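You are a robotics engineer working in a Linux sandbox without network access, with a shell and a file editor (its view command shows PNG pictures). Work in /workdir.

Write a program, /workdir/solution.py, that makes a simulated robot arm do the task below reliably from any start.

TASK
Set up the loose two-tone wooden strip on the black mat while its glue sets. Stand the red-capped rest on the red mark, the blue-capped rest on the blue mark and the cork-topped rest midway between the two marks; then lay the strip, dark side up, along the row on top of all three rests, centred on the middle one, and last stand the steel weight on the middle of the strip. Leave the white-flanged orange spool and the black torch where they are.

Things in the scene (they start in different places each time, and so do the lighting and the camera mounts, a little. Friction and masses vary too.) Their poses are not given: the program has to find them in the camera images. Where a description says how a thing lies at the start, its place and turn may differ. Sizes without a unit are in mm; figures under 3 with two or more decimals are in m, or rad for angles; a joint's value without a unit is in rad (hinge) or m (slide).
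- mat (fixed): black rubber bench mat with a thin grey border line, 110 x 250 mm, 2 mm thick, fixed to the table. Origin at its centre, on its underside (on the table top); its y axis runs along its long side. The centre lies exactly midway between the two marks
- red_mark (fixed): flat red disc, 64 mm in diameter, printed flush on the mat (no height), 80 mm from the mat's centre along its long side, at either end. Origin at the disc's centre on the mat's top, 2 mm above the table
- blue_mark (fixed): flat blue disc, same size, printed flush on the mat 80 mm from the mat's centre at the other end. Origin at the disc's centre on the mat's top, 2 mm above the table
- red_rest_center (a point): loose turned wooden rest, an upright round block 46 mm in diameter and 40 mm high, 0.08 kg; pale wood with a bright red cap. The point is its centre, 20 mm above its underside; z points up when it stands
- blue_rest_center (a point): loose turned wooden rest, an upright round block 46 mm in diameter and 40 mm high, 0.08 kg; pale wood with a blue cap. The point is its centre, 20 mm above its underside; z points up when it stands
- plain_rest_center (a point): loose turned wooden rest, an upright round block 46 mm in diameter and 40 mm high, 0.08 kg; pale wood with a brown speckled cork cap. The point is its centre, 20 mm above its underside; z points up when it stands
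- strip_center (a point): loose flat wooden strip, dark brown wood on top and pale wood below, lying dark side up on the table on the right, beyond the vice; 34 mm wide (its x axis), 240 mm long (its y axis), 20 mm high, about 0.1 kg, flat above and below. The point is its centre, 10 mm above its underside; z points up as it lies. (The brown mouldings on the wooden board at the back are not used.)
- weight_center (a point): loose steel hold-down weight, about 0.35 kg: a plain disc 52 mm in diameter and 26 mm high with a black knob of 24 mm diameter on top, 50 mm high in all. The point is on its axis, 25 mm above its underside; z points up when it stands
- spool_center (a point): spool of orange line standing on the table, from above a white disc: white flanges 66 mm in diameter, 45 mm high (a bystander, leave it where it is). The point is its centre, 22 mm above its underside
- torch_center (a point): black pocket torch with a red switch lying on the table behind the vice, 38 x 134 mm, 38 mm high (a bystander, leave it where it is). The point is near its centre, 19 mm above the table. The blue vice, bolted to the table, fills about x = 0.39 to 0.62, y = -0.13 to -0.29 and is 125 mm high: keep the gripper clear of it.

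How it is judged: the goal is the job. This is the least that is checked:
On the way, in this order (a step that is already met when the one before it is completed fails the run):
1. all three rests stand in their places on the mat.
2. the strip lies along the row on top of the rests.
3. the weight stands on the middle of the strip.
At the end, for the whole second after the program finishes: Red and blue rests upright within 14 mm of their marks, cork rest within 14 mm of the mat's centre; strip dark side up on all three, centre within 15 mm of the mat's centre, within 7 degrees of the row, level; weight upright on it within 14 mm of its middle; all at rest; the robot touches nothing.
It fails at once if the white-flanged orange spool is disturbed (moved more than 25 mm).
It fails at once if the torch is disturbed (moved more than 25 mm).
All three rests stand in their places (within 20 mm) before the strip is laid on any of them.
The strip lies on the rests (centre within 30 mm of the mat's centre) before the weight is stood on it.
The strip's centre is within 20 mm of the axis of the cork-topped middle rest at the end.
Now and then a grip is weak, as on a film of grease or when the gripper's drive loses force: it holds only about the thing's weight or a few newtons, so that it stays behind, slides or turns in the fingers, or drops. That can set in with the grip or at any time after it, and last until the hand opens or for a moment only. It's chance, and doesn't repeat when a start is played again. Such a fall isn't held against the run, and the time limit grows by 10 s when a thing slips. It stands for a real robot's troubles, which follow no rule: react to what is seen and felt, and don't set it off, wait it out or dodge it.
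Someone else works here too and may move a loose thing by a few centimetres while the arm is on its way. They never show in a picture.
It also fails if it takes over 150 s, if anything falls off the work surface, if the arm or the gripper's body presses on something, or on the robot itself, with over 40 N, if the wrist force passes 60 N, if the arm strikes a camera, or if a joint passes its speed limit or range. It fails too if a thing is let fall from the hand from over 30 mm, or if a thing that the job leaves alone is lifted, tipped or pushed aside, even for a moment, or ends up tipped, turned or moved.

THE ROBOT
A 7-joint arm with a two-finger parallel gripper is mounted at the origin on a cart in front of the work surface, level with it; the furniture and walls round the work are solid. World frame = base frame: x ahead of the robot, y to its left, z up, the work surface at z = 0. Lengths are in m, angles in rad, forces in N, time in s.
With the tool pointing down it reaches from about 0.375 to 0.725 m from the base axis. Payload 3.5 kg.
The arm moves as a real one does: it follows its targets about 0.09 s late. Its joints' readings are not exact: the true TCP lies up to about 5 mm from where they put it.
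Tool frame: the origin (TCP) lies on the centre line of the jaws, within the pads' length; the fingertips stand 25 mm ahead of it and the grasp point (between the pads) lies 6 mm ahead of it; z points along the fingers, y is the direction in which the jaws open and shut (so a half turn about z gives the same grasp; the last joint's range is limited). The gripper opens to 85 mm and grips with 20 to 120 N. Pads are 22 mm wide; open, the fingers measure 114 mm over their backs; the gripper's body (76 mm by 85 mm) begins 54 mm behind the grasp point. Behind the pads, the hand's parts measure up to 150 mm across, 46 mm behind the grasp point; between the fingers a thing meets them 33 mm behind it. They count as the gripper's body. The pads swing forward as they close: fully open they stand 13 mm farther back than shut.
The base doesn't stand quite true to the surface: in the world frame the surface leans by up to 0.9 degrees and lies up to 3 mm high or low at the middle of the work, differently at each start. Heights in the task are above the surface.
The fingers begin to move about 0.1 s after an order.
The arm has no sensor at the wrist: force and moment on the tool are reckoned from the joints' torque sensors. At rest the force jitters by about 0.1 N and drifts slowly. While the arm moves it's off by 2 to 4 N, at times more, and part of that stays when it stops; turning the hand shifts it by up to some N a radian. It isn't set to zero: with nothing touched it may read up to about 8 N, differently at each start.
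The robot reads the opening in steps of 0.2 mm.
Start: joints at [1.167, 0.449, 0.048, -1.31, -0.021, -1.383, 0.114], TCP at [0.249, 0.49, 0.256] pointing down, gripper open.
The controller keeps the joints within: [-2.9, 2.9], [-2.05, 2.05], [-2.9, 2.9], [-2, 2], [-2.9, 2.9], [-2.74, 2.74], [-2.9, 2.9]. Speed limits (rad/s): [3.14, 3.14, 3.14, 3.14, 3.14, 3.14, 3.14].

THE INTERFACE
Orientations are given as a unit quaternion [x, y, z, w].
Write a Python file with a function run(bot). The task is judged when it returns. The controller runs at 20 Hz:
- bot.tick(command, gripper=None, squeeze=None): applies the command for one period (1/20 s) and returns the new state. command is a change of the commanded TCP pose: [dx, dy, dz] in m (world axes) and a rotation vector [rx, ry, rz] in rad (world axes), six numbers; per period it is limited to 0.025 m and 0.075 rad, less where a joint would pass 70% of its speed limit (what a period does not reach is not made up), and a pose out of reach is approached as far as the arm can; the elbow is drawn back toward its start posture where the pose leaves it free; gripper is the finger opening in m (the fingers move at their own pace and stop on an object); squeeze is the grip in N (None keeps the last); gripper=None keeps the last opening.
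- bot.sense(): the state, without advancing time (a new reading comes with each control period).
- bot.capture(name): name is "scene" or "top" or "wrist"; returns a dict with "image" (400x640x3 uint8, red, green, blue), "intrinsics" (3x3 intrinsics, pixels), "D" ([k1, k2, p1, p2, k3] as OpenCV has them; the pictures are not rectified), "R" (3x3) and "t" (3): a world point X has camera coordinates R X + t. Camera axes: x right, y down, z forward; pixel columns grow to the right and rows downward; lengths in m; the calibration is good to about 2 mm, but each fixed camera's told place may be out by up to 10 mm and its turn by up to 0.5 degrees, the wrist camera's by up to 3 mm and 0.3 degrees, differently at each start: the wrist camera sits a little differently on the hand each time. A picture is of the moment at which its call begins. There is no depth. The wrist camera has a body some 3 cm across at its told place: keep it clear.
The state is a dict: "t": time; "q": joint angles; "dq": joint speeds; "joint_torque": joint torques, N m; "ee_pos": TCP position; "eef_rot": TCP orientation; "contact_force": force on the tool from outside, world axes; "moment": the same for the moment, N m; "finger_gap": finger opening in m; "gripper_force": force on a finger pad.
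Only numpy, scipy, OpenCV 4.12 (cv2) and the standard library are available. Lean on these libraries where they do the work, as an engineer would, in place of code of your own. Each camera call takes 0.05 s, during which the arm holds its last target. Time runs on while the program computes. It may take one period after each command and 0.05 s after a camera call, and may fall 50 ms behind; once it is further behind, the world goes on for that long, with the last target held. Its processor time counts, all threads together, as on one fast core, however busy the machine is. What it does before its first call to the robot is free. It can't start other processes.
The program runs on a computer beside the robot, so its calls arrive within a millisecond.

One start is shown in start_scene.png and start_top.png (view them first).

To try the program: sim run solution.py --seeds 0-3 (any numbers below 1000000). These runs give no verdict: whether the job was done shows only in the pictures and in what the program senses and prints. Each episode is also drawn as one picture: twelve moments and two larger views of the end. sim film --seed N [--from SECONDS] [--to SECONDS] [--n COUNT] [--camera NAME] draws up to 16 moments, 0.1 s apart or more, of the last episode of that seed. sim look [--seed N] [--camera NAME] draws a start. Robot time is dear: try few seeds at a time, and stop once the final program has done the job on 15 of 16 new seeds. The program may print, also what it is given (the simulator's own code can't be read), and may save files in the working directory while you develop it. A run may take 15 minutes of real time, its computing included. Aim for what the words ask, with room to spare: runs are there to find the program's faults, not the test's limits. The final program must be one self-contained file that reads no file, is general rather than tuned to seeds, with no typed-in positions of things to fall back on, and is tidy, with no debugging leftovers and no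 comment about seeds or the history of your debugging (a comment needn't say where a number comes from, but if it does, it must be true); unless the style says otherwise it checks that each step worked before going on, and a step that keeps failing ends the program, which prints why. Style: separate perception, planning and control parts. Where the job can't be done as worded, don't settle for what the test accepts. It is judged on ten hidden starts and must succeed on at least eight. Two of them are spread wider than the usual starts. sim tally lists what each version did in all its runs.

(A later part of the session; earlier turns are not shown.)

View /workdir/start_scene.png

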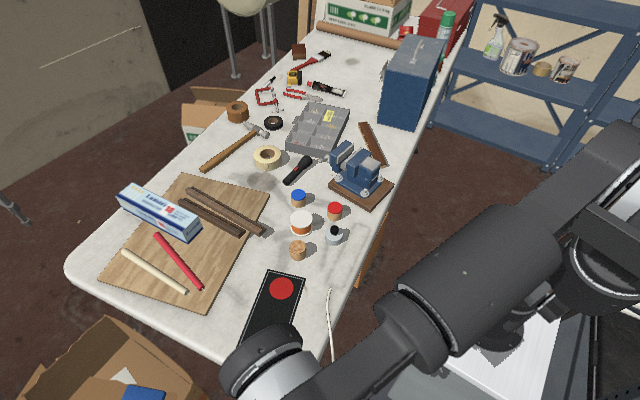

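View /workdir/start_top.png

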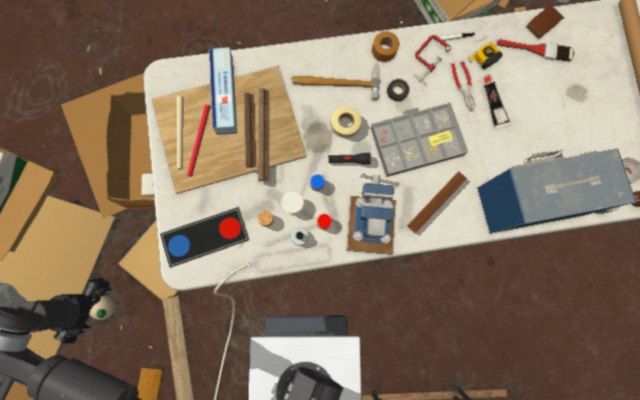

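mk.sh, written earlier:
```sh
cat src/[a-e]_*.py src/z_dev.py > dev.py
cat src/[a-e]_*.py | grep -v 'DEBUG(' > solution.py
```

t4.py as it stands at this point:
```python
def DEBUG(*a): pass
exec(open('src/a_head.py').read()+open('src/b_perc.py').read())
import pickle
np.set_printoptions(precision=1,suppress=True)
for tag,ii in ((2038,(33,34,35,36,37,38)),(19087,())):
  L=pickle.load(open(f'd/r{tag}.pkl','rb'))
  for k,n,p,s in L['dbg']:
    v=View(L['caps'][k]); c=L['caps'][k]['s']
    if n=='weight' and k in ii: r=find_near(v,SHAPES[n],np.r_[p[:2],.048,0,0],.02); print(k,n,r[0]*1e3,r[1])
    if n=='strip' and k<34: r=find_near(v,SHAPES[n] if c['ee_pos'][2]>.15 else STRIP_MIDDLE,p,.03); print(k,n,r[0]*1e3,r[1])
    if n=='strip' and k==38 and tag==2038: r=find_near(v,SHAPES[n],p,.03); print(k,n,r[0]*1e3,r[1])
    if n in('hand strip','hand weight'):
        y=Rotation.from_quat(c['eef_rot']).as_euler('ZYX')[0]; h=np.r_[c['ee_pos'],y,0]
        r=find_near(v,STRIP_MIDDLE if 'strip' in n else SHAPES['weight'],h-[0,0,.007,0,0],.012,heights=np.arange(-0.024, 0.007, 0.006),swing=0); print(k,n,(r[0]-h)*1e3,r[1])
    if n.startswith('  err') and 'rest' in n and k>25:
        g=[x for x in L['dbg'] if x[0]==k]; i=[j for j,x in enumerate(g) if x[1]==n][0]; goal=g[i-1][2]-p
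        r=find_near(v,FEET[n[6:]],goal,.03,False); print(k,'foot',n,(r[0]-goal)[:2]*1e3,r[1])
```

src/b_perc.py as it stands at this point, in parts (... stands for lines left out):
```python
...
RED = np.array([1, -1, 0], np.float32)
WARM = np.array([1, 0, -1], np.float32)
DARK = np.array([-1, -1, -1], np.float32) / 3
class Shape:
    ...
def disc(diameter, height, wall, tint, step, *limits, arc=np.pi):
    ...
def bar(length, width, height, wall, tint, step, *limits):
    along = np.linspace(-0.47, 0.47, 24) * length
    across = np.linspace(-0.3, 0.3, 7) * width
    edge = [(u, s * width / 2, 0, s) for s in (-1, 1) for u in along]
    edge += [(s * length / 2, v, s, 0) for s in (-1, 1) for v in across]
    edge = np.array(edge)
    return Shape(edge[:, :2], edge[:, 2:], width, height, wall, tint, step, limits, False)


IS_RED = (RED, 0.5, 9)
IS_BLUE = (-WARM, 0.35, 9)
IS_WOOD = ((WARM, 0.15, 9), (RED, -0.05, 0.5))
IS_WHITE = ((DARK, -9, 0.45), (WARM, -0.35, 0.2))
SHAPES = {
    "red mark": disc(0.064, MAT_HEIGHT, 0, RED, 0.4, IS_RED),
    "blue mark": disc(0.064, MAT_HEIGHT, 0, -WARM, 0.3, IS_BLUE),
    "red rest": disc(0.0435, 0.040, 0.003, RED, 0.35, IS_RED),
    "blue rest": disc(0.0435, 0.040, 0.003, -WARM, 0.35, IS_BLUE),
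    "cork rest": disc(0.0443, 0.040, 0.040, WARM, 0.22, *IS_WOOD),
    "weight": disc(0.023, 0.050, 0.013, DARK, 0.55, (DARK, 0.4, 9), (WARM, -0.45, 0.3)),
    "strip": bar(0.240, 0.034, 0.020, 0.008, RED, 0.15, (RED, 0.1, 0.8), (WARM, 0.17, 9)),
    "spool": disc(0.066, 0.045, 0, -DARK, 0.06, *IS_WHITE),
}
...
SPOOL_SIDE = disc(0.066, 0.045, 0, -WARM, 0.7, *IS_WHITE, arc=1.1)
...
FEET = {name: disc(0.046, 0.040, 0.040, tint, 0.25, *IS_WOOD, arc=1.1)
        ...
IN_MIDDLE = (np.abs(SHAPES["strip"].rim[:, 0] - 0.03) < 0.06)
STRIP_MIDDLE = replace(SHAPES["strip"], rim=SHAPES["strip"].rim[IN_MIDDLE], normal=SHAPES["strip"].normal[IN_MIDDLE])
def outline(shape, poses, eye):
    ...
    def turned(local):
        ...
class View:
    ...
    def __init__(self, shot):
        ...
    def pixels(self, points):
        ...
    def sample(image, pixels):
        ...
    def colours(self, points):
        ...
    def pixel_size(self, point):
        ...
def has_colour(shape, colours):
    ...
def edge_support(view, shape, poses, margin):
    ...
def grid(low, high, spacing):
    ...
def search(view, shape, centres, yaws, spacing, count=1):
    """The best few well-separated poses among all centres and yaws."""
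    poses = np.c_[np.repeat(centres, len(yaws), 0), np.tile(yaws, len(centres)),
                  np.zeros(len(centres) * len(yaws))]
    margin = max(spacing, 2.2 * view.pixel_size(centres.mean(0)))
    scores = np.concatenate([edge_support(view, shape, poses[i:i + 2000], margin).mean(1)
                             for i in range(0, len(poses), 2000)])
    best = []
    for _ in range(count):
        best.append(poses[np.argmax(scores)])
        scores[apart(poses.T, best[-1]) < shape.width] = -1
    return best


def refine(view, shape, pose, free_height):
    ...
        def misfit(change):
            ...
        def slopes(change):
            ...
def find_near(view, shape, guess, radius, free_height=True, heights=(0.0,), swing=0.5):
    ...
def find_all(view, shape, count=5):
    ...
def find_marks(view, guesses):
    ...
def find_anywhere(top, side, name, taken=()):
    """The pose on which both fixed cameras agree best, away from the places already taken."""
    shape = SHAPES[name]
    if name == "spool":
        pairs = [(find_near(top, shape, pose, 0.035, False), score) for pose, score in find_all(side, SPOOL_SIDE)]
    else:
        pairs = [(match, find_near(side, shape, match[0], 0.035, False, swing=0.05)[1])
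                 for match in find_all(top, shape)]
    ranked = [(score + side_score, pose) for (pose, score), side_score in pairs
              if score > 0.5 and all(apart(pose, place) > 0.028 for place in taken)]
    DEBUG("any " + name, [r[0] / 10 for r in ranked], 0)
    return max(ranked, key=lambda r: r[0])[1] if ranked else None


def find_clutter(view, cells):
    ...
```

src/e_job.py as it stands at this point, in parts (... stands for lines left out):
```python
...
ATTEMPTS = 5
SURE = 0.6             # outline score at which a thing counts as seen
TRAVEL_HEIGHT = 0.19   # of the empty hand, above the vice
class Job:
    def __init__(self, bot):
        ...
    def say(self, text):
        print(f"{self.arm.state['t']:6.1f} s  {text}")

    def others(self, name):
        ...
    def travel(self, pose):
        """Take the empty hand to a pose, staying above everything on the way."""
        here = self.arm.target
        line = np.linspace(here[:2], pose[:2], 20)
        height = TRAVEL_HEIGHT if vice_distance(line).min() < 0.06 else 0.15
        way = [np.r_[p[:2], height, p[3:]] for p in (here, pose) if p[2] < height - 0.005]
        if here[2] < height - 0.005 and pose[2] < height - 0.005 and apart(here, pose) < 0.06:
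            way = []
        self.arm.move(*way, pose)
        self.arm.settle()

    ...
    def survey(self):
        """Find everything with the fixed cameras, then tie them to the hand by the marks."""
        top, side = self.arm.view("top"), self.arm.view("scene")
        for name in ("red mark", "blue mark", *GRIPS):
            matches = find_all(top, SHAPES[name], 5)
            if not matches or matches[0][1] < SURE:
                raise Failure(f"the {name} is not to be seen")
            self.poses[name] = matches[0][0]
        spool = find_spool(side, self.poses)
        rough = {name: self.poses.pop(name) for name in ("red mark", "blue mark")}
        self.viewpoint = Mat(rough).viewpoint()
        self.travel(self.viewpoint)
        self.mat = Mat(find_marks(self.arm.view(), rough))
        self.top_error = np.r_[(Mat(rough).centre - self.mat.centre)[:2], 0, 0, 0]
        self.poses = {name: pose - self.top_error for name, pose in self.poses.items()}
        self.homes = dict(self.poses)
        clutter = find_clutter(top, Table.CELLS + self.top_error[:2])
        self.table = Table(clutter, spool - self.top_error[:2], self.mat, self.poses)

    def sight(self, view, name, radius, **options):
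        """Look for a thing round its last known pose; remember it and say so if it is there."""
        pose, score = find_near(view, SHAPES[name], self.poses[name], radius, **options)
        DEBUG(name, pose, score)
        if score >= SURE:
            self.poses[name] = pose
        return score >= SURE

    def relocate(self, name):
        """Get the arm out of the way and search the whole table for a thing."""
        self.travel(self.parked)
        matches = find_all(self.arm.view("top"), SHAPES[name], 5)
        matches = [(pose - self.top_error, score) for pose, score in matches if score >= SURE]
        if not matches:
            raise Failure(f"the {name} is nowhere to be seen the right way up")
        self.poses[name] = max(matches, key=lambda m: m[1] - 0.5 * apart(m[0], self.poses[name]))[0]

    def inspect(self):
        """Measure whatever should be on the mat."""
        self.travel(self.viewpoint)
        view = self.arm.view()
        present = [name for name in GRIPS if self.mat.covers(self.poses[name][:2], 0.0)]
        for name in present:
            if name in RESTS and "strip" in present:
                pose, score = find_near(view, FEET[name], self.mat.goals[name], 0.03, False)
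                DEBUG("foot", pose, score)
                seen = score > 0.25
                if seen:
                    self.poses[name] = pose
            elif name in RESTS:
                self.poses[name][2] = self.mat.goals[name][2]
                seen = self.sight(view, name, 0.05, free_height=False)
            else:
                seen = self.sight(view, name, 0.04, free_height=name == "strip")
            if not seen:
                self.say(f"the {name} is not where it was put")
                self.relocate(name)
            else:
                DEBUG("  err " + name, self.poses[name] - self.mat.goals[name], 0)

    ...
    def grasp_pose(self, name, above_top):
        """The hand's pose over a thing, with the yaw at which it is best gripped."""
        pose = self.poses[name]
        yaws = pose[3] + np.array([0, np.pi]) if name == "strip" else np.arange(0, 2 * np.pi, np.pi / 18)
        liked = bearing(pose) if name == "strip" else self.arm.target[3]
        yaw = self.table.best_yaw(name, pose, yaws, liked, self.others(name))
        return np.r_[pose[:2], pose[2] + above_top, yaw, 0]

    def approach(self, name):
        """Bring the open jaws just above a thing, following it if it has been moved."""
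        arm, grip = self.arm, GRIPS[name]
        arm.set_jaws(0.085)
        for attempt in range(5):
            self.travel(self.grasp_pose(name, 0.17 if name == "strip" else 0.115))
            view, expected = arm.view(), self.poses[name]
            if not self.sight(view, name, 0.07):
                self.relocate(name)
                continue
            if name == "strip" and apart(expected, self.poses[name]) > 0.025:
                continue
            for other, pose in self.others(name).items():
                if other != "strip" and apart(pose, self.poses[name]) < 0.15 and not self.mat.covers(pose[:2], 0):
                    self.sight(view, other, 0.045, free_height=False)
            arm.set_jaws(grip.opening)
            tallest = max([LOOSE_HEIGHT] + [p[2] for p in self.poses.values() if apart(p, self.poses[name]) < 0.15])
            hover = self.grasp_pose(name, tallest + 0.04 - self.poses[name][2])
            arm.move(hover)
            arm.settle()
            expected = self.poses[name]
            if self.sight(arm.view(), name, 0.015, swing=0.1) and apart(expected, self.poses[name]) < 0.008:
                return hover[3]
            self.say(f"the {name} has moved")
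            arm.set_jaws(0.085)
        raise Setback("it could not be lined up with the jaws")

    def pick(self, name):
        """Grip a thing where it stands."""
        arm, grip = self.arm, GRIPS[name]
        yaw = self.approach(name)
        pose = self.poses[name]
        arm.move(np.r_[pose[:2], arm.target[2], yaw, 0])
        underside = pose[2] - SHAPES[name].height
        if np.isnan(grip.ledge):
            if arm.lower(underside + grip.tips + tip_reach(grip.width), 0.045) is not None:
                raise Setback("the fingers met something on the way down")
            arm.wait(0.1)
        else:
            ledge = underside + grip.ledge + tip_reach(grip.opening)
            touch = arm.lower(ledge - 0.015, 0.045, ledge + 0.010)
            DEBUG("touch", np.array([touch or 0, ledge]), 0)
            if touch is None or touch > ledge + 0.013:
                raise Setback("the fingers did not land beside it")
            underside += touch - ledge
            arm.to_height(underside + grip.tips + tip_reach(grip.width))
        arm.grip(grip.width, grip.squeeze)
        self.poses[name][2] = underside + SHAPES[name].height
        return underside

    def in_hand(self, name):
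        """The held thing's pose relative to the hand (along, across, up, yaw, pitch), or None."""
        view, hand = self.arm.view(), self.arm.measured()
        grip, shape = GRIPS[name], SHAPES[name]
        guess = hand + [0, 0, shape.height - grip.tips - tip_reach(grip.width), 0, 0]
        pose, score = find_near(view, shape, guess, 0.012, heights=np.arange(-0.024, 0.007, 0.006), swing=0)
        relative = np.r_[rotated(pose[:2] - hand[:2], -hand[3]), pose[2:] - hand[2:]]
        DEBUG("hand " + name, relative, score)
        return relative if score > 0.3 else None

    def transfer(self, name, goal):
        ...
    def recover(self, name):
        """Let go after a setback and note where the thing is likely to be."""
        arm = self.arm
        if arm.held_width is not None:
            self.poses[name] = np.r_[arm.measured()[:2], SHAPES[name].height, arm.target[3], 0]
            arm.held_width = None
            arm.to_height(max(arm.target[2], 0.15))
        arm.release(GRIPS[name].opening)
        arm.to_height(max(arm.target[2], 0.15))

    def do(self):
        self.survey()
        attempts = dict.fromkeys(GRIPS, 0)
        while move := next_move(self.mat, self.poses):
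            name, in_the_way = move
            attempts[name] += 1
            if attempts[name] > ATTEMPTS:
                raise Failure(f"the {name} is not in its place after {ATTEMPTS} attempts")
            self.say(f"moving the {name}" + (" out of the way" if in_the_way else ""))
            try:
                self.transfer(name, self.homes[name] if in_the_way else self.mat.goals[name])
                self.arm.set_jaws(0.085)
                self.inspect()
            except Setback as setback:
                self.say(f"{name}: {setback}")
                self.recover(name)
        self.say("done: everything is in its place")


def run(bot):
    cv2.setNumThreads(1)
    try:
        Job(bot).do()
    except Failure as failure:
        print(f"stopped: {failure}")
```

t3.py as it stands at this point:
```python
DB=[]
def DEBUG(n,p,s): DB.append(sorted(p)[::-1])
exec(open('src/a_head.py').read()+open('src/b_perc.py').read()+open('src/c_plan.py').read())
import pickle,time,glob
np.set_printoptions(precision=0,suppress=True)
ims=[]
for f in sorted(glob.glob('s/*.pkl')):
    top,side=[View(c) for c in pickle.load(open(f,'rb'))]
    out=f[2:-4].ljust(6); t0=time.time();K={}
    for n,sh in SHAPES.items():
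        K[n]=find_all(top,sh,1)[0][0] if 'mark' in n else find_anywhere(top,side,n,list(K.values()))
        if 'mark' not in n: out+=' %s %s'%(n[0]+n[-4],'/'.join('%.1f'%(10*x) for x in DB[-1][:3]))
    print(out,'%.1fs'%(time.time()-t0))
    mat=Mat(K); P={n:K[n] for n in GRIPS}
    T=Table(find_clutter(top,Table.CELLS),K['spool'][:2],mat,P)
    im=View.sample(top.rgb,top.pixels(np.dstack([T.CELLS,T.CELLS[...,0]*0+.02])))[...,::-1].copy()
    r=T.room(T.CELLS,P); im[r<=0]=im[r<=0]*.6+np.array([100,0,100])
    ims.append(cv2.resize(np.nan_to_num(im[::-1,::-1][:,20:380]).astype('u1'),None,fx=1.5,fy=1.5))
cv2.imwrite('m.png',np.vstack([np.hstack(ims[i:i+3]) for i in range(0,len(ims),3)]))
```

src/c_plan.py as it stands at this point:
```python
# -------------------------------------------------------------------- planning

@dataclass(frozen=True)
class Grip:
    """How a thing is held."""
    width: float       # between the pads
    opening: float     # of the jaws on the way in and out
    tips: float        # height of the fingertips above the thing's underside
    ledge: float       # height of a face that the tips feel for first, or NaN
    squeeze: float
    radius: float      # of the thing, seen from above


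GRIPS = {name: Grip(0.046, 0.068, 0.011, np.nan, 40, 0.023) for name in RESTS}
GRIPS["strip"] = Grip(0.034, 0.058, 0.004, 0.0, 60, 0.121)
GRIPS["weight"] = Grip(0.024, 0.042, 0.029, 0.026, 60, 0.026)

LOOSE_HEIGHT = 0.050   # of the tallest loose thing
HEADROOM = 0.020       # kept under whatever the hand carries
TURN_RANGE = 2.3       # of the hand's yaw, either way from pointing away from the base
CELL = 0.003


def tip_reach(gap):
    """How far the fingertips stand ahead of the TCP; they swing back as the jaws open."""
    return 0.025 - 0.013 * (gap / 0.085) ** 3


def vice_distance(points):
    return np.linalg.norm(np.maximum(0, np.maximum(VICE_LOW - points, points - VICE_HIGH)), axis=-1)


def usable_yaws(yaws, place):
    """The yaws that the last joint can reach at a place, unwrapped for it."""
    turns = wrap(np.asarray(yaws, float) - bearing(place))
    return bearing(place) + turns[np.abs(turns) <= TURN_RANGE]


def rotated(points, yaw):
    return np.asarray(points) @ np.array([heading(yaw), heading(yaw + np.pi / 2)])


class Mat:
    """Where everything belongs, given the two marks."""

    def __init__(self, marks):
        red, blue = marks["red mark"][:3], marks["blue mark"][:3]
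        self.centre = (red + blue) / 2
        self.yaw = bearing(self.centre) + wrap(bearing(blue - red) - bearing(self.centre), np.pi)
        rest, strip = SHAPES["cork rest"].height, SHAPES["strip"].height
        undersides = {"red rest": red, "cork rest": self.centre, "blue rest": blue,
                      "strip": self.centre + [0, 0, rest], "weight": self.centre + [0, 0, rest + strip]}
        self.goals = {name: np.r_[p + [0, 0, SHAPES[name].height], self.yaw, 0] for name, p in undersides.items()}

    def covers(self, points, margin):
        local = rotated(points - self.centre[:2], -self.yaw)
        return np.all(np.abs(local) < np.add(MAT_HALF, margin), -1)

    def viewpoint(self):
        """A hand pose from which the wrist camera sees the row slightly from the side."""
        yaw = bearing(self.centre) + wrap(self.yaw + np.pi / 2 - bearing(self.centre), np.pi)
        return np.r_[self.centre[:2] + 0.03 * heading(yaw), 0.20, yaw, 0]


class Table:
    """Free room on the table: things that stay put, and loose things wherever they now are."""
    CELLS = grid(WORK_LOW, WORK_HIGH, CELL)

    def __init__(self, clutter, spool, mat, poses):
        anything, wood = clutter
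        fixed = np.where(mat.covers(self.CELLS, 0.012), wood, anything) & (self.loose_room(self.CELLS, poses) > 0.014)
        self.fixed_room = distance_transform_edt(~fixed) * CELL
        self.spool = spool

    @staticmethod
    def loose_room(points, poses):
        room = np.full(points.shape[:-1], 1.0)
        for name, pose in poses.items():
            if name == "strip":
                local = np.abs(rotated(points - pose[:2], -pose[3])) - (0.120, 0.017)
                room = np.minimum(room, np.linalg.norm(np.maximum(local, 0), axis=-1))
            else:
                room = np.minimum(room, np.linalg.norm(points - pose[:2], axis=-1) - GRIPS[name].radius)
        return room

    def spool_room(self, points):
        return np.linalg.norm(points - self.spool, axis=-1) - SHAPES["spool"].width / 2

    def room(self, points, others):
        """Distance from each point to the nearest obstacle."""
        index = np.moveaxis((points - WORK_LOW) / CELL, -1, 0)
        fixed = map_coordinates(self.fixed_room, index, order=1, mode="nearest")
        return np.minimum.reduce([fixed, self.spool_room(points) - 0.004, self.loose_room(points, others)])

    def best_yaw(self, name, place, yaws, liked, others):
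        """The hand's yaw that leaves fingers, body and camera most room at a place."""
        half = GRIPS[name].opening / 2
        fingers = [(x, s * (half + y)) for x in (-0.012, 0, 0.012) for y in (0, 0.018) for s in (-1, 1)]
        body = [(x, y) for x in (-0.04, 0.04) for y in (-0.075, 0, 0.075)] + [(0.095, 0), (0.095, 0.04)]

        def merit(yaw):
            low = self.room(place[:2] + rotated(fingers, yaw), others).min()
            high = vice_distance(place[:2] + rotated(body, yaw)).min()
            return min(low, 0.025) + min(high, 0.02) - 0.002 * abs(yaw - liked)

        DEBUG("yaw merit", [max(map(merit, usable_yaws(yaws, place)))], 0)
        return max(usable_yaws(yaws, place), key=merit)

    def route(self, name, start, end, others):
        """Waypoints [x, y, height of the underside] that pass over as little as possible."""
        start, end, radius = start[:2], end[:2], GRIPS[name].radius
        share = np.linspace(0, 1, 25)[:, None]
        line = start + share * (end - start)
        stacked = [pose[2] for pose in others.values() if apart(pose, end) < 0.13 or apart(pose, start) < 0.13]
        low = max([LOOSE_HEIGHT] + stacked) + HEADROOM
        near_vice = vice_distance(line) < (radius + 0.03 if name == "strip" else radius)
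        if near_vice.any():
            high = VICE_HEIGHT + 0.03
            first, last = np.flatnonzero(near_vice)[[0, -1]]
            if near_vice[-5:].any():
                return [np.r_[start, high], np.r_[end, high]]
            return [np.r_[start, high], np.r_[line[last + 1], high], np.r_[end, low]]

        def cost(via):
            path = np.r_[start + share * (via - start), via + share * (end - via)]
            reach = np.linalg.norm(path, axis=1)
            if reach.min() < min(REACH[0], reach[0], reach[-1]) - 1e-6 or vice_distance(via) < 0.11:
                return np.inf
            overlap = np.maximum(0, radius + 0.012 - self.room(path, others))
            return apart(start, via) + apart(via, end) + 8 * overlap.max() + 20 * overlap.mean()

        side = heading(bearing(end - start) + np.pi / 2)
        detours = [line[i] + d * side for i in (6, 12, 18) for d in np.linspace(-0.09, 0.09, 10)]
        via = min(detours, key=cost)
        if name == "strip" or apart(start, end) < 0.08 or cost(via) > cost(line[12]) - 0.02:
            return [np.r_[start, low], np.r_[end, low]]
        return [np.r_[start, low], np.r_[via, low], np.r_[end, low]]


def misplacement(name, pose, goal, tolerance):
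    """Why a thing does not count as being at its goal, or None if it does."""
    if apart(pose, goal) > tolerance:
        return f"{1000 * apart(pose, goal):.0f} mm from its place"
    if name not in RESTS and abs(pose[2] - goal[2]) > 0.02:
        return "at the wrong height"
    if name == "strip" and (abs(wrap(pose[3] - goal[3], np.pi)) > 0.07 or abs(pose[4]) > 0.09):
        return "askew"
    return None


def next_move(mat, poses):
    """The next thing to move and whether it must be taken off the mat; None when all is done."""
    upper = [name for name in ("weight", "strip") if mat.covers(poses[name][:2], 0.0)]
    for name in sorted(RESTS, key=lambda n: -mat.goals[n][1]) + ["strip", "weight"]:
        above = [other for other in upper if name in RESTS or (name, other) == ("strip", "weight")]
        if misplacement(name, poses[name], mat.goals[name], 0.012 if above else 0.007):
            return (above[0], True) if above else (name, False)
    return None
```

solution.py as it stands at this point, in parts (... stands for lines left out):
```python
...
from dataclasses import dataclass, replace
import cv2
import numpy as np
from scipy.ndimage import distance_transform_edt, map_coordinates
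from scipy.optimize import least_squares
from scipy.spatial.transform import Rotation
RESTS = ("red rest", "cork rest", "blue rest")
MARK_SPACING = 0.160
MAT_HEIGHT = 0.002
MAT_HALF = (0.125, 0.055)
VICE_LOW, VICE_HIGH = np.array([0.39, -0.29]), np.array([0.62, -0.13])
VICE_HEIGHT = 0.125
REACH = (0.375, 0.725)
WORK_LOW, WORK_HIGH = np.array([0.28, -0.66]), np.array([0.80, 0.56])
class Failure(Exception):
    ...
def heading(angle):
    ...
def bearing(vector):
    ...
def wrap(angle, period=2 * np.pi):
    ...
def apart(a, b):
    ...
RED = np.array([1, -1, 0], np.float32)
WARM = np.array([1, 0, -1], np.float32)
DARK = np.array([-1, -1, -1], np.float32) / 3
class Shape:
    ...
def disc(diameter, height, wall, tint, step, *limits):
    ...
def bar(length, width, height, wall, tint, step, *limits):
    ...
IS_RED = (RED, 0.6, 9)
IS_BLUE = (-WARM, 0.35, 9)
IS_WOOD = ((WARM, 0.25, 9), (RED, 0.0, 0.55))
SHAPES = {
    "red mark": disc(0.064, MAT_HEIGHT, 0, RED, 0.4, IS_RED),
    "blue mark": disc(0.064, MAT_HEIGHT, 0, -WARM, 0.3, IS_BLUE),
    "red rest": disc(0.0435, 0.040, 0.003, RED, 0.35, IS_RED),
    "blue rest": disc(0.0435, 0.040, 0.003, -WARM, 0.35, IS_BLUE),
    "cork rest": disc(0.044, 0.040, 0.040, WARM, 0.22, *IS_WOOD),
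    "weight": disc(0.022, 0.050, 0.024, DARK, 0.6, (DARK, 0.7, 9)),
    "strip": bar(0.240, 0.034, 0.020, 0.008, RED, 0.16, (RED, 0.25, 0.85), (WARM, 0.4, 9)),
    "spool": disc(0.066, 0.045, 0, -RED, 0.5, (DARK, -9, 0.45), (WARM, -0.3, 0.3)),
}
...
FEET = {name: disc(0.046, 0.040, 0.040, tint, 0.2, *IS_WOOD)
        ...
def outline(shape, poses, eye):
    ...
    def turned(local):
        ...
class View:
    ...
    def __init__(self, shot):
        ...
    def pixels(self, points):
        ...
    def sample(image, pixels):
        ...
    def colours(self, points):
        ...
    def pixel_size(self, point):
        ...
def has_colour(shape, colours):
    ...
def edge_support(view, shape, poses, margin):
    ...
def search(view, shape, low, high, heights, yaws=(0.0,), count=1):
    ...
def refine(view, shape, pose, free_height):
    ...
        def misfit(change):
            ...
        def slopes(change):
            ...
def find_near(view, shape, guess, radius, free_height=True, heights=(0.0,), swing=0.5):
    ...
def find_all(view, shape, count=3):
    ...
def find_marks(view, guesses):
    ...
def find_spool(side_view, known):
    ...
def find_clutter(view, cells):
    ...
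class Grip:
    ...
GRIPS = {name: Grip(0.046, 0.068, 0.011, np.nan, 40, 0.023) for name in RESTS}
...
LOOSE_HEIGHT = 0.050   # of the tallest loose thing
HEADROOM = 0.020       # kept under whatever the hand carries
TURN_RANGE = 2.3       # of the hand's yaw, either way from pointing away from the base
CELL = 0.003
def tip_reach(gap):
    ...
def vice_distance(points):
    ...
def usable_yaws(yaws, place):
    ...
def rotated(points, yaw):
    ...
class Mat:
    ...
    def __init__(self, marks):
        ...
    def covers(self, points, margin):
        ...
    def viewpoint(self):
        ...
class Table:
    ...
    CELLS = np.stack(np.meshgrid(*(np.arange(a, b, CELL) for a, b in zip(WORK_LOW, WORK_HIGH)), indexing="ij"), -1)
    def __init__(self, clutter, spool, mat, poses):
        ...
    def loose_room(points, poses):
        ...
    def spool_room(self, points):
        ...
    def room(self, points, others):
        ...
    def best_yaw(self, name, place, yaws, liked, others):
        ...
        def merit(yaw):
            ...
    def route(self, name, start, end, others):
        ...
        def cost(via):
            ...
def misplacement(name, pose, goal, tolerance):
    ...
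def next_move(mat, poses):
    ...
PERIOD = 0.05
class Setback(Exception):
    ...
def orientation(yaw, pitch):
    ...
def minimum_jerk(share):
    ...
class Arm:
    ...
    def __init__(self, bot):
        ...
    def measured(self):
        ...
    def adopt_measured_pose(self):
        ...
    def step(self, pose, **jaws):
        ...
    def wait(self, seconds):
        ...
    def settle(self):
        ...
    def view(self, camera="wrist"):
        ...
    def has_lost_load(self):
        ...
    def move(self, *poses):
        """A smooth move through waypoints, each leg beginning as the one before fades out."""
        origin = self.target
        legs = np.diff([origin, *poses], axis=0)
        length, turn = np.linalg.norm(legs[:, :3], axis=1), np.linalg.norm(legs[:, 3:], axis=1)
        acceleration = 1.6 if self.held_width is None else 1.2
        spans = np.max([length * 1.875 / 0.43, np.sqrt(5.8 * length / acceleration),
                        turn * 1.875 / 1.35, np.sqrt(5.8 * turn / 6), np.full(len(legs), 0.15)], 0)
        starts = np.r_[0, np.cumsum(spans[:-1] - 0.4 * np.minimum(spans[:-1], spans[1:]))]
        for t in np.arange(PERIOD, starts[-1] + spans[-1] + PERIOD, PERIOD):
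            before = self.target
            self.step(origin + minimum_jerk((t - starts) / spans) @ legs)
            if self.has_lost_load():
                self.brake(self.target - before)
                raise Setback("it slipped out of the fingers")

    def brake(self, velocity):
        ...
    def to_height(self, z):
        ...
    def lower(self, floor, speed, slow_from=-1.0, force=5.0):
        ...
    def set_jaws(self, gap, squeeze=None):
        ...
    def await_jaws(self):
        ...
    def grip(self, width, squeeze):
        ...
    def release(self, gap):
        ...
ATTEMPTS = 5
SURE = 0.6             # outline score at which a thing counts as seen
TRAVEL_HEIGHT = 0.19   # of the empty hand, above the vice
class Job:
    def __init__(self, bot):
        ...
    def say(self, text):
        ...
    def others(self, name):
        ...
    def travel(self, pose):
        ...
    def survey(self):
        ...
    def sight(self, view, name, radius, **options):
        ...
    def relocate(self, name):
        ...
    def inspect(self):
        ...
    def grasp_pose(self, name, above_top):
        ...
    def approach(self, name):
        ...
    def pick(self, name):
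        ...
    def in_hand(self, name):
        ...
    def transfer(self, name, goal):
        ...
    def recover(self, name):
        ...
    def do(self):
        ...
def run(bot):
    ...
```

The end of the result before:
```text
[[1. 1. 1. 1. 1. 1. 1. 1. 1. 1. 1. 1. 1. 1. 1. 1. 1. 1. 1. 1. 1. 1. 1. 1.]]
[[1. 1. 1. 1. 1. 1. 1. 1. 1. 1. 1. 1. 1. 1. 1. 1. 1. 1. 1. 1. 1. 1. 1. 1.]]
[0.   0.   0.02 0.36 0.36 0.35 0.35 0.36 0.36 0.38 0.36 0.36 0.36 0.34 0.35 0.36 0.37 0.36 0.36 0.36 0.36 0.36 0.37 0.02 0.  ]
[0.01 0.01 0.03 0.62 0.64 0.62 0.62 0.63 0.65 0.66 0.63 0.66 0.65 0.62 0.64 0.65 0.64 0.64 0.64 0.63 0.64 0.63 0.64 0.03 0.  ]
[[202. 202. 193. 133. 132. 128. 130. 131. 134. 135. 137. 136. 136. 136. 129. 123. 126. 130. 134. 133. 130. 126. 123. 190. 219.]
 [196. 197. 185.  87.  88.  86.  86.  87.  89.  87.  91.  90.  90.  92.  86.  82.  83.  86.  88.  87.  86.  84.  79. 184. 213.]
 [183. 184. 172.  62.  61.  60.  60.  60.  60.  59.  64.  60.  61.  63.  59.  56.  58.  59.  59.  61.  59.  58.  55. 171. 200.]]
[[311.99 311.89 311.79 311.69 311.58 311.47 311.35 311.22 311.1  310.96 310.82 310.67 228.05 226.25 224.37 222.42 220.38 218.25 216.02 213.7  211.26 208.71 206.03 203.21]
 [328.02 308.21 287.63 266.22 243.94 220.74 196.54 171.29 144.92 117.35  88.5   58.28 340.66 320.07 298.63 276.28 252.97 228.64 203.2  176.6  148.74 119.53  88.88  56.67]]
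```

```bash
cd /workdir; python3 - <<'E'
s=open('src/b_perc.py').read()
s=s.replace('''        best.append(poses[np.argmax(scores)])
        scores[apart(poses.T, best[-1]) < shape.width] = -1
''','''        peak = np.argmax(scores)
        close = apart(poses.T, poses[peak]) < shape.width
        plateau = close & (scores > scores[peak] - 0.01) & (np.abs(poses[:, 3] - poses[peak, 3]) < 0.2)
        best.append(poses[plateau].mean(0))
        scores[close] = -1
''')
s=s.replace("disc(0.023, 0.050, 0.013","disc(0.0226, 0.050, 0.013")
open('src/b_perc.py','w').write(s)
E
python3 t4.py | grep -v foot
```

```text
27 strip [ 503.1 -394.3   10.5  176.2   -3.5] 0.95570034
28 strip [ 506.  -393.4    9.7  173.    20.1] 1.0
29 hand strip [  0.2  -1.4 -12.8   0.4  -3.6] 0.8333333
30 hand strip [  0.2  -1.1 -13.5  -2.2   9.3] 0.875
31 hand strip [  1.5   0.  -12.1   6.2  60.3] 0.8333333
32 strip [ 454.3  299.2   59.6 1564.7   18.8] 0.89834476
33 weight [427.5  -4.9  45.1   0.    0. ] 1.0
34 weight [428.5  -5.   47.2   0.    0. ] 1.0
35 hand weight [ 9.3 -2.1 -1.3  1.5  0. ] 0.9013235
36 hand weight [ 9.6 -2.  -1.   0.3  0. ] 0.8920973
37 hand weight [    7.5     7.1    -0.5 -1000.2     0. ] 0.88463557
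38 strip [ 454.3  299.1   59.7 1563.3   19.2] 0.73963207
21 strip [ 499.7 -401.    11.2 -141.4  -11.5] 0.9677634
22 strip [ 505.5 -402.1   10.8 -143.3   13.9] 1.0
23 hand strip [ -0.1  -1.  -10.3   1.5 -11.6] 0.75
24 hand strip [ -0.2  -1.1 -10.5   2.9   3. ] 0.8333333
25 hand strip [ -1.4  -0.4  -7.9  11.  -34.3] 0.8620453
26 strip [ 455.8  189.6   57.3 1846.8  -38.8] 0.7974353
27 strip [ 459.6  188.5   54.7 1851.2  -17.7] 0.823805
28 strip [ 456.   205.3   58.8 1854.2  -34.2] 0.90553933
29 strip [ 459.9  188.    55.1 1850.4   -4.9] 0.85046023
30 strip [ 459.5  191.3   58.2 1846.7   -6.3] 0.89278024
31 strip [ 459.9  188.2   55.3 1850.7   -6.9] 0.84497994
32 strip [ 459.   194.2   58.1 1851.6  -32.3] 0.981895
33 strip [ 459.9  188.3   55.8 1850.3   -2. ] 0.8458148
```

```bash
cd /workdir; cat > src/e_job.py <<'E'
# ------------------------------------------------------------------------- job

ATTEMPTS = 5
SURE = 0.6             # outline score at which a thing counts as seen
TRAVEL_HEIGHT = 0.15   # of the empty hand
FEEL_SPEED = 0.035     # of a descent that may meet something


class Job:
    def __init__(self, bot):
        self.arm = Arm(bot)
        self.parked = self.arm.target.copy()
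        self.poses = {}
        self.aim_error = np.zeros(2)   # where things land, less where they were aimed

    def say(self, text):
        print(f"{self.arm.state['t']:6.1f} s  {text}")

    def others(self, name):
        return {other: pose for other, pose in self.poses.items() if other != name}

    def on_mat(self, name):
        return self.mat.covers(self.poses[name][:2], 0.0)

    def travel(self, pose):
        """Take the empty hand to a pose, staying above everything on the way."""
        here = self.arm.target
        past_vice = vice_distance(np.linspace(here[:2], pose[:2], 20)).min() < 0.04
        height = VICE_HEIGHT + 0.065 if past_vice else TRAVEL_HEIGHT
        way = [np.r_[p[:2], height, p[3:]] for p in (here, pose) if p[2] < height - 0.015]
        self.arm.move(*way, pose)
        self.arm.wait(0.25)

    # Looking

    def survey(self):
        """Find everything with the fixed cameras, then tie them to the hand by the marks."""
        top, side = self.arm.view("top"), self.arm.view("scene")
        found = {}
        for name in SHAPES:
            found[name] = find_anywhere(top, side, name, found.values())
            if found[name] is None:
                raise Failure(f"the {name} is not to be seen")
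        marks = {name: found[name] for name in ("red mark", "blue mark")}
        self.viewpoint = Mat(marks).viewpoint()
        self.travel(self.viewpoint)
        self.mat = Mat(find_marks(self.arm.view(), marks))
        self.top_error = np.r_[(Mat(marks).centre - self.mat.centre)[:2], 0, 0, 0]
        self.poses = {name: found[name] - self.top_error for name in GRIPS}
        self.homes = dict(self.poses)
        clutter = find_clutter(top, Table.CELLS + self.top_error[:2])
        self.table = Table(clutter, (found["spool"] - self.top_error)[:2], self.mat, self.poses)

    def sight(self, view, name, radius, shape=None, sure=SURE, **options):
        """Look for a thing round its last known pose; remember it and say so if it is there."""
        pose, score = find_near(view, shape or SHAPES[name], self.poses[name], radius, **options)
        DEBUG(name, pose, score)
        if score >= sure:
            self.poses[name] = pose
        return score >= sure

    def relocate(self, name):
        """Get the arm out of the way and search the whole table for a thing."""
        self.say(f"searching for the {name}")
        self.travel(self.parked)
        taken = [pose + self.top_error for pose in self.others(name).values()]
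        pose = find_anywhere(self.arm.view("top"), self.arm.view("scene"), name, taken)
        if pose is None:
            raise Failure(f"the {name} is nowhere to be seen the right way up")
        self.poses[name] = pose - self.top_error

    def inspect(self):
        """Measure whatever should be on the mat."""
        self.travel(self.viewpoint)
        view = self.arm.view()
        present = [name for name in GRIPS if self.on_mat(name)]
        for name in present:
            if name in RESTS:
                self.poses[name] = np.r_[self.poses[name][:2], self.mat.goals[name][2:]]
                seen = self.sight(view, name, 0.045, FEET[name] if "strip" in present else None, free_height=False)
            else:
                seen = self.sight(view, name, 0.04, sure=0.5, free_height=name == "strip")
            DEBUG("  err " + name, self.poses[name] - self.mat.goals[name], 0)
            if not seen:
                self.relocate(name)

    def in_hand(self, name):
        """The held thing's pose relative to the hand (along, across, up, yaw, pitch), or None."""
        view, hand = self.arm.view(), self.arm.measured()
        grip, shape = GRIPS[name], STRIP_MIDDLE if name == "strip" else SHAPES[name]
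        guess = hand + [0, 0, shape.height - grip.tips - tip_reach(grip.width), 0, 0]
        pose, score = find_near(view, shape, guess, 0.012, heights=np.arange(-0.024, 0.007, 0.006), swing=0)
        turn = np.zeros(2) if shape.is_round else pose[3:] - hand[3:]
        relative = np.r_[rotated(pose[:2] - hand[:2], -hand[3]), pose[2] - hand[2], turn]
        DEBUG("hand " + name, relative, score)
        return relative if score > 0.5 else None

    # Handling

    def hand_over(self, name, z):
        """The hand's pose over a thing, with the yaw at which it is best gripped."""
        pose = self.poses[name]
        if name == "strip":
            yaws, liked = pose[3] + np.array([0, np.pi]), bearing(pose)
        else:
            yaws, liked = self.arm.target[3] + np.arange(0, 2 * np.pi, np.pi / 18), self.arm.target[3]
        return np.r_[pose[:2], z, self.table.best_yaw(name, pose, yaws, liked, self.others(name)), 0]

    def approach(self, name):
        """Bring the open jaws just above a thing, following it if it has been moved."""
        arm = self.arm
        for _ in range(4):
            arm.set_jaws(0.085)
            self.travel(self.hand_over(name, self.poses[name][2] + (0.18 if name == "strip" else 0.115)))
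            view, expected = arm.view(), self.poses[name]
            if not self.sight(view, name, 0.07):
                self.relocate(name)
                continue
            if name == "strip" and apart(expected, self.poses[name]) > 0.02:
                continue  # an end may have been out of the picture
            near = {other: pose for other, pose in self.others(name).items() if apart(pose, self.poses[name]) < 0.15}
            for other in near:
                if other != "strip" and not self.on_mat(other):
                    self.sight(view, other, 0.045, sure=0.85, free_height=False)
            arm.set_jaws(GRIPS[name].opening)
            expected = self.poses[name]
            arm.move(self.hand_over(name, max([LOOSE_HEIGHT, expected[2]] + [p[2] for p in near.values()]) + 0.038))
            arm.settle()
            if (self.sight(arm.view(), name, 0.015, STRIP_MIDDLE if name == "strip" else None, swing=0.1)
                    and apart(expected, self.poses[name]) < 0.008):
                return
            self.say(f"the {name} has moved")
        raise Setback("it could not be lined up with the jaws")

    def pick(self, name):
        """Grip a thing where it stands; the height of its underside."""
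        arm, grip = self.arm, GRIPS[name]
        self.approach(name)
        pose, yaw = self.poses[name], arm.target[3]
        if name == "strip":
            yaw += wrap(pose[3] - yaw, np.pi)
        arm.move(np.r_[pose[:2], arm.target[2], yaw, 0])
        underside = pose[2] - SHAPES[name].height
        if grip.ledge is None:
            if arm.lower(underside + grip.tips + tip_reach(grip.width), FEEL_SPEED) is not None:
                raise Setback("the fingers met something on the way down")
        elif name == "strip" and self.on_mat(name):
            arm.lower(underside + grip.tips + tip_reach(grip.width) + 0.003, FEEL_SPEED)
        else:
            ledge = underside + grip.ledge + tip_reach(grip.opening)
            touch = arm.lower(ledge - 0.012, FEEL_SPEED, ledge + 0.008)
            DEBUG("touch", np.array([touch or 0, ledge]), 0)
            if touch is None or touch > ledge + 0.012:
                raise Setback("the fingers did not land beside it")
            underside += touch - ledge
            arm.to_height(underside + grip.tips + tip_reach(grip.width))
        arm.grip(grip.width, grip.squeeze)
        return underside

    def set_down(self, name, landing):
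        """Lower the held thing until it stands, expected at TCP height `landing`, and let go."""
        arm = self.arm
        if arm.target[2] > landing + 0.04:
            arm.to_height(landing + 0.032)
        touch = arm.lower(landing - 0.015, FEEL_SPEED, landing + 0.006, 4.0)
        DEBUG("land", np.array([touch or 0, landing]), 0)
        if arm.has_lost_load():
            raise Setback("it slipped out of the fingers")
        arm.release(GRIPS[name].opening)
        arm.to_height(arm.target[2] + 0.045)
        arm.set_jaws(0.085)

    def transfer(self, name, goal):
        """Pick a thing up and set it down at a goal pose; True if it never shifted in the fingers."""
        arm = self.arm
        underside = self.pick(name)
        gripped_at, held = arm.measured()[2], self.in_hand(name)
        if held is None or abs(held[0]) > 0.008:
            arm.release(GRIPS[name].opening)
            raise Setback("it is not in the middle of the pads")

        others, hang = self.others(name), gripped_at - underside
        turns = np.array([0, np.pi]) if name == "strip" else np.arange(0, 2 * np.pi, np.pi / 18)
        yaw = self.table.best_yaw(name, goal, goal[3] + turns, goal[3], others)
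        route = self.table.route(name, self.poses[name], goal[:2] - self.aim_error, others)
        way = hand_path(route, hang, arm.target[3], yaw)

        arm.to_height(way[0, 2])
        if has_shifted(held, self.in_hand(name)):
            self.set_down(name, gripped_at)
            raise Setback("it slid in the fingers and was put back")
        arm.move(*way[1:])
        arm.settle()
        now = self.in_hand(name)
        shifted = has_shifted(held, now)
        slide = now - held if shifted and now is not None else np.zeros(5)
        arm.move(way[-1] - np.r_[slide[0] * heading(yaw), 0, 0, slide[4]])
        self.set_down(name, goal[2] - SHAPES[name].height + hang - slide[2])
        self.poses[name] = goal.copy()
        return not shifted

    def recover(self, name):
        """Let go after a setback and note where the thing is likely to be."""
        arm = self.arm
        if arm.held_width is not None:
            self.poses[name] = np.r_[arm.measured()[:2], SHAPES[name].height, arm.target[3], 0]
            arm.held_width = None
            arm.to_height(max(arm.target[2], TRAVEL_HEIGHT))
        arm.release(GRIPS[name].opening)
        arm.to_height(max(arm.target[2], TRAVEL_HEIGHT))

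    def do(self):
        self.survey()
        attempts = dict.fromkeys(GRIPS, 0)
        while move := next_move(self.mat, self.poses):
            name, in_the_way = move
            attempts[name] += 1
            if attempts[name] > ATTEMPTS:
                raise Failure(f"the {name} is not in its place after {ATTEMPTS} attempts")
            self.say(f"moving the {name}" + (" out of the way" if in_the_way else ""))
            goal = self.homes[name] if in_the_way else self.mat.goals[name]
            try:
                steady = self.transfer(name, goal)
            except Setback as setback:
                self.say(f"{name}: {setback}")
                self.recover(name)
                continue
            self.inspect()
            if steady and name in RESTS and apart(self.poses[name], goal) < 0.012:
                self.aim_error += 0.7 * (self.poses[name] - goal)[:2]
        self.say("done: everything is in its place")


def run(bot):
    cv2.setNumThreads(1)
    try:
        Job(bot).do()
    except Failure as failure:
        print(f"stopped: {failure}")
E
python3 - <<'E'
s=open('src/c_plan.py').read()
s=s.replace("0.011, np.nan,","0.011, None,").replace("first, or NaN","first, or None")
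s=s.replace('''def misplacement(''','''def hand_path(route, hang, first_yaw, last_yaw):
    """Hand poses along a route, turning evenly on the way; the load hangs `hang` below the TCP."""
    route = np.array(route)
    lengths = np.r_[0, np.cumsum(np.linalg.norm(np.diff(route[:, :2], axis=0), axis=1) + 1e-6)]
    yaws = first_yaw + (last_yaw - first_yaw) * lengths / lengths[-1]
    return np.c_[route + [0, 0, hang], yaws, np.zeros(len(route))]


def has_shifted(before, now):
    """Whether a held thing has slid or turned in the fingers."""
    return now is None or np.any(np.abs(now - before) > (0.005, 0.005, 0.007, 0.1, 0.15))


def misplacement(''')
s=s.replace("first, last = np.flatnonzero(near_vice)[[0, -1]]","last = np.flatnonzero(near_vice)[-1]")
open('src/c_plan.py','w').write(s)
s=open('src/b_perc.py').read()
s=s.replace('''    else:
        pairs = [(match''','''    elif name.endswith("mark"):  # the arm hides the mat from the side
        pairs = [(match, 0.0) for match in find_all(top, shape)]
    else:
        pairs = [(match''')
open('src/b_perc.py','w').write(s)
E
cat > go.sh <<'E'
sh mk.sh; sim run dev.py --seeds $1 > log_$1.txt; grep -vE '^ +#|drawn' log_$1.txt | grep -v printed:
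E
sh go.sh 20-23; grep -E 'seed|err|touch|land|hand' log_20-23.txt | head -150
```

```text
seed 20: stopped at 150.01 s: out of time (150.01 s, 11.95 s of it while the program computed)
  peaks (forces smoothed over 0.04 s; joint_speed as a share of its limit): {'wrist_N': 18.17, 'joint_speed': 0.62}; upsets: ['red_rest was moved 26 mm at 5.2 s']
    tag 41278
       4.4 s  moving the red rest
      18.9 s  moving the cork rest
      33.2 s  moving the blue rest
      47.3 s  moving the strip
      65.4 s  searching for the strip
      67.1 s  moving the strip
      72.6 s  searching for the strip
      82.5 s  searching for the strip
      92.2 s  searching for the strip
      99.7 s  searching for the strip
     101.5 s  strip: it could not be lined up with the jaws
     103.3 s  moving the strip
     105.0 s  searching for the strip
     119.8 s  moving the weight
     133.8 s  moving the weight
     140.2 s  weight: it is not in the middle of the pads
     140.8 s  moving the weight
     145.8 s  weight: it is not in the middle of the pads
     146.4 s  moving the weight
seed 21: ran (121.84 s, 3.34 s of it while the program computed)
  peaks (forces smoothed over 0.04 s; joint_speed as a share of its limit): {'wrist_N': 19.93, 'joint_speed': 0.5}
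    tag 35045
       4.3 s  moving the red rest
      17.2 s  moving the cork rest
      32.7 s  moving the blue rest
      45.8 s  moving the strip
      63.4 s  moving the weight
      75.1 s  moving the weight out of the way
      81.3 s  weight: it is not in the middle of the pads
      81.9 s  moving the weight out of the way
      92.9 s  moving the strip
     101.6 s  strip: it slid in the fingers and was put back
     102.2 s  moving the weight
     114.0 s  moving the weight
     119.8 s  weight: it is not in the middle of the pads
    stopped: the weight is not in its place after 5 attempts
seed 22: ran (131.84 s, 4.34 s of it while the program computed)
  peaks (forces smoothed over 0.04 s; joint_speed as a share of its limit): {'wrist_N': 15.42, 'joint_speed': 0.59}
    tag 11345
       5.1 s  moving the red rest
      16.6 s  moving the cork rest
      31.4 s  moving the blue rest
      47.3 s  moving the strip
      64.2 s  moving the strip out of the way
      80.4 s  moving the strip
      97.4 s  moving the strip out of the way
     113.4 s  moving the strip
    stopped: the strip is not in its place after 5 attempts
seed 23: ran (89.53 s, 2.88 s of it while the program computed)
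  peaks (forces smoothed over 0.04 s; joint_speed as a share of its limit): {'wrist_N': 18.23, 'joint_speed': 0.61}; upsets: ['red_rest was moved 27 mm at 5.2 s']
    tag 44967
       4.3 s  moving the blue rest
      19.7 s  moving the cork rest
      32.9 s  moving the red rest
      46.7 s  moving the strip
      64.0 s  moving the weight
      70.0 s  weight: it is not in the middle of the pads
      70.9 s  moving the weight
      75.5 s  weight: it is not in the middle of the pads
      76.3 s  moving the weight
      88.0 s  done: everything is in its place
4 run
seed 20: stopped at 150.01 s: out of time (150.01 s, 11.95 s of it while the program computed)
              #5 hand red rest [ 2.  -2.1  6.7  0.   0. ] 1.00
              #6 hand red rest [ 1.8 -1.9  6.   0.   0. ] 1.00
              #7 hand red rest [ 1.6 -1.7  6.   0.   0. ] 1.00
              #7 land [34.3 31.8] 0.00
              #8   err red rest [   -1.1    -3.2     0.  -1808.3     0. ] 0.00
              #11 hand cork rest [-0.  -0.9  7.1  0.   0. ] 1.00
              #12 hand cork rest [-0.3 -0.9  6.9  0.   0. ] 1.00
              #13 hand cork rest [ 0.5 -1.1  8.8  0.   0. ] 1.00
              #13 land [29.6 31. ] 0.00
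              #14   err red rest [   -1.     -3.2     0.  -1808.3     0. ] 0.00
              #14   err cork rest [   -1.      2.4     0.  -1808.3     0. ] 0.00
              #17 hand blue rest [ 2.1 -1.8  7.5  0.   0. ] 1.00
              #18 hand blue rest [ 2.3 -1.9  7.7  0.   0. ] 1.00
              #19 hand blue rest [ 2.1 -1.7  7.3  0.   0. ] 1.00
              #19 land [34.4 31.1] 0.00
              #20   err red rest [   -1.     -3.2     0.  -1808.3     0. ] 0.00
              #20   err cork rest [   -1.      2.4     0.  -1808.3     0. ] 0.00
              #20   err blue rest [    0.     -0.9     0.  -1808.3     0. ] 0.00
              #22 touch [24.  21.6] 0.00
              #23 hand strip [  0.   -1.1 -13.1   1.8   1. ] 0.83
              #24 hand strip [  0.   -1.1 -13.5   1.7   1.1] 0.88
              #25 hand strip [ 0.  -1.9 -8.  10.5 85.4] 0.60
              #25 land [66.7 67. ] 0.00
              #26   err red rest [   -1.6    -3.1     0.  -1808.3     0. ] 0.00
              #26   err cork rest [   -1.6     2.1     0.  -1808.3     0. ] 0.00
              #26   err blue rest [   -0.1    -1.3     0.  -1808.3     0. ] 0.00
              #26   err strip [0. 0. 0. 0. 0.] 0.00
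              #47 hand strip [ -0.   -1.8  -4.  -15.5  89.9] 0.82
              #48 hand strip [ -0.   -1.8  -6.5 -16.3  62.4] 0.89
              #49 hand strip [  0.   -2.4  -5.6  19.1 142.7] 0.47
              #49 land [67.6 68.4] 0.00
              #50   err red rest [   -1.6    -3.      0.  -1808.3     0. ] 0.00
              #50   err cork rest [   -1.6     2.      0.  -1808.3     0. ] 0.00
              #50   err blue rest [   -0.2    -1.3     0.  -1808.3     0. ] 0.00
              #50   err strip [-1.6  1.5 -1.4  3.2 -9.5] 0.00
              #52 touch [48.3 49.6] 0.00
              #53 hand weight [ 1.6 -1.7 -1.4  0.   0. ] 0.72
              #54 hand weight [ 1.7 -1.8 -1.3  0.   0. ] 0.72
              #55 hand weight [10.4 -1.2 12.7  0.   0. ] 0.57
              #55 land [111.7  97.1] 0.00
              #56   err red rest [   -1.6    -3.      0.  -1808.3     0. ] 0.00
              #56   err cork rest [   -1.6     2.1     0.  -1808.3     0. ] 0.00
              #56   err blue rest [   -0.2    -1.3     0.  -1808.3     0. ] 0.00
              #56   err strip [-1.5  0.4 -2.2 -6.1  9.8] 0.00
              #56   err weight [    7.9   -10.5     0.  -1808.3     0. ] 0.00
              #58 touch [107.3 108.6] 0.00
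              #59 hand weight [11.  -1.5 14.8  0.   0. ] 0.62
              #61 touch [107.2 108.2] 0.00
              #62 hand weight [11.1 -1.5 15.7  0.   0. ] 0.64
seed 21: ran (121.84 s, 3.34 s of it while the program computed)
              #5 hand red rest [ 1.8 -1.7  7.   0.   0. ] 1.00
              #6 hand red rest [ 2.  -1.8  7.2  0.   0. ] 1.00
              #7 hand red rest [ 2.  -1.8  7.5  0.   0. ] 1.00
              #7 land [36.3 34.5] 0.00
              #8   err red rest [    0.2    -2.5     0.  -1570.3     0. ] 0.00
              #11 hand cork rest [ 0.1 -1.   6.2  0.   0. ] 1.00
              #12 hand cork rest [ 1.  -1.2  6.9  0.   0. ] 1.00
              #13 hand cork rest [ 0.6 -1.1  6.5  0.   0. ] 1.00
              #13 land [34.2 35.3] 0.00
              #14   err red rest [    0.2    -2.5     0.  -1570.3     0. ] 0.00
              #14   err cork rest [    0.      0.1     0.  -1570.3     0. ] 0.00
              #17 hand blue rest [ 1.9 -1.4  7.8  0.   0. ] 1.00
              #18 hand blue rest [ 2.2 -1.6  8.3  0.   0. ] 1.00
              #19 hand blue rest [ 2.5 -1.6  8.5  0.   0. ] 1.00
              #19 land [35.7 34.2] 0.00
              #20   err red rest [    0.2    -2.5     0.  -1570.3     0. ] 0.00
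              #20   err cork rest [   -0.      0.1     0.  -1570.3     0. ] 0.00
              #20   err blue rest [   -0.1    -2.      0.  -1570.3     0. ] 0.00
              #22 touch [24.5 27.9] 0.00
              #23 hand strip [  0.   -1.   -7.2   3.5 -53.3] 0.75
              #24 hand strip [ -0.   -0.8 -10.1  -2.5  -2.3] 0.83
              #25 hand strip [  0.   -1.2 -11.    6.9 -79.4] 0.71
              #25 land [67.  67.5] 0.00
              #26   err red rest [   -1.     -2.4     0.  -1570.3     0. ] 0.00
              #26   err cork rest [   -1.      0.      0.  -1570.3     0. ] 0.00
              #26   err blue rest [   -1.4    -2.2    -0.  -1570.3     0. ] 0.00
              #26   err strip [ -0.2   4.4  -2.3   5.2 -29.2] 0.00
              #28 touch [50.9 53. ] 0.00
              #29 hand weight [ 2.1 -1.5 -0.1  0.   0. ] 0.68
              #30 hand weight [ 1.8 -1.8 -0.5  0.   0. ] 0.69
              #31 hand weight [-20.8  15.1 -43.3   0.    0. ] 0.59
              #31 land [  0.  156.2] 0.00
              #32   err red rest [   -1.2    -2.3    -0.  -1570.3     0. ] 0.00
              #32   err cork rest [   -1.3    -0.1     0.  -1570.3     0. ] 0.00
              #32   err blue rest [   -1.6    -2.3    -0.  -1570.3     0. ] 0.00
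              #32   err strip [   0.8   12.7    3.6   73.6 -172.4] 0.00
              #32   err weight [    3.3    28.7     0.  -1570.3     0. ] 0.00
              #34 touch [110.4 109.2] 0.00
              #35 hand weight [10.6 -1.  12.7  0.   0. ] 0.74
              #37 touch [110.5 109.5] 0.00
              #38 hand weight [ 2.6 -1.4 -0.2  0.   0. ] 0.60
              #39 hand weight [ 2.7 -1.5 -0.   0.   0. ] 0.58
              #40 hand weight [ 3.9 -1.5  1.6  0.   0. ] 0.68
              #40 land [53.9 52.1] 0.00
              #41   err red rest [   -1.2    -2.3     0.  -1570.3     0. ] 0.00
              #41   err cork rest [   -1.3    -0.1    -0.  -1570.3     0. ] 0.00
              #41   err blue rest [   -1.6    -2.3    -0.  -1570.3     0. ] 0.00
              #41   err strip [  -1.2   10.3    1.1   41.5 -126.2] 0.00
              #44 hand strip [  0.    0.3 -18.6  -7.7  29.7] 0.82
              #45 hand strip [  0.   -1.8 -11.   14.  -66.7] 0.79
              #45 land [70.  69.9] 0.00
              #47 touch [51.4 51.2] 0.00
              #48 hand weight [ 1.2 -1.4 -1.7  0.   0. ] 0.69
              #49 hand weight [ 1.4 -1.4 -1.5  0.   0. ] 0.68
              #50 hand weight [ -6.7   0.1 -18.6   0.    0. ] 0.53
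              #50 land [  0.  130.2] 0.00
              #51   err red rest [   -1.3    -2.4     0.  -1570.3     0. ] 0.00
              #51   err cork rest [   -1.2     0.1    -0.  -1570.3     0. ] 0.00
              #51   err blue rest [   -1.6    -2.2    -0.  -1570.3     0. ] 0.00
              #51   err strip [ -2.    3.6  -1.8 -32.5  -2.8] 0.00
              #51   err weight [    2.3     8.8     0.  -1570.3     0. ] 0.00
              #53 touch [110.5 109.3] 0.00
              #54 hand weight [ 9.1 -1.1 10.2  0.   0. ] 0.72
seed 22: ran (131.84 s, 4.34 s of it while the program computed)
              #5 hand red rest [ 1.4 -2.1  7.3  0.   0. ] 1.00
              #6 hand red rest [ 1.6 -2.1  7.6  0.   0. ] 1.00
              #7 hand red rest [ 1.2 -2.   6.7  0.   0. ] 1.00
              #7 land [32.3 29.7] 0.00
              #8   err red rest [  -1.9   -1.5    0.  1256.4    0. ] 0.00
              #11 hand cork rest [-0.1 -1.2  6.6  0.   0. ] 1.00
              #12 hand cork rest [-0.1 -1.2  6.7  0.   0. ] 1.00
              #13 hand cork rest [ 0.4 -1.5  6.8  0.   0. ] 0.98
              #13 land [21.9 30.5] 0.00
              #14   err red rest [  -2.    -1.4    0.  1256.4    0. ] 0.00
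              #14   err cork rest [   2.5   -1.3    0.  1256.4    0. ] 0.00
              #17 hand blue rest [ 1.3 -2.1  7.1  0.   0. ] 1.00
              #18 hand blue rest [ 1.6 -2.2  7.5  0.   0. ] 1.00
              #19 hand blue rest [ 1.3 -2.   6.5  0.   0. ] 1.00
              #19 land [32.9 29.9] 0.00
              #20   err red rest [  -2.    -1.3    0.  1256.4    0. ] 0.00
              #20   err cork rest [   2.7   -1.2    0.  1256.4    0. ] 0.00
              #20   err blue rest [  -1.6   -0.6    0.  1256.4    0. ] 0.00
              #22 touch [20.  16.5] 0.00
              #23 hand strip [  0.   -1.5 -12.8   4.6 -15. ] 0.83
              #24 hand strip [ -0.   -1.2 -14.2  -0.3   0.7] 0.83
              #25 hand strip [  0.   -2.1 -11.3  10.3 -40.7] 0.83
              #25 land [65.9 63.7] 0.00
              #26   err red rest [  -2.2   -2.1   -0.  1256.4    0. ] 0.00
              #26   err cork rest [   1.8   -1.7    0.  1256.4    0. ] 0.00
              #26   err blue rest [ -29.8   31.     0.  1256.4    0. ] 0.00
              #26   err strip [ -1.    3.3   2.7  78.3 126.5] 0.00
              #29 hand strip [  0.   -1.7 -13.6   3.6   6.7] 0.88
              #30 hand strip [  0.   -2.1 -13.2  10.   -2.5] 0.88
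              #31 hand strip [  0.   -1.5 -14.5   2.7  -5.2] 0.79
              #31 land [28.3 31.1] 0.00
              #32   err red rest [  -2.    -1.3    0.  1256.4    0. ] 0.00
              #32   err cork rest [   2.5   -1.2    0.  1256.4    0. ] 0.00
              #32   err blue rest [  -1.7   -0.6    0.  1256.4    0. ] 0.00
              #34 touch [20.1 16.1] 0.00
```

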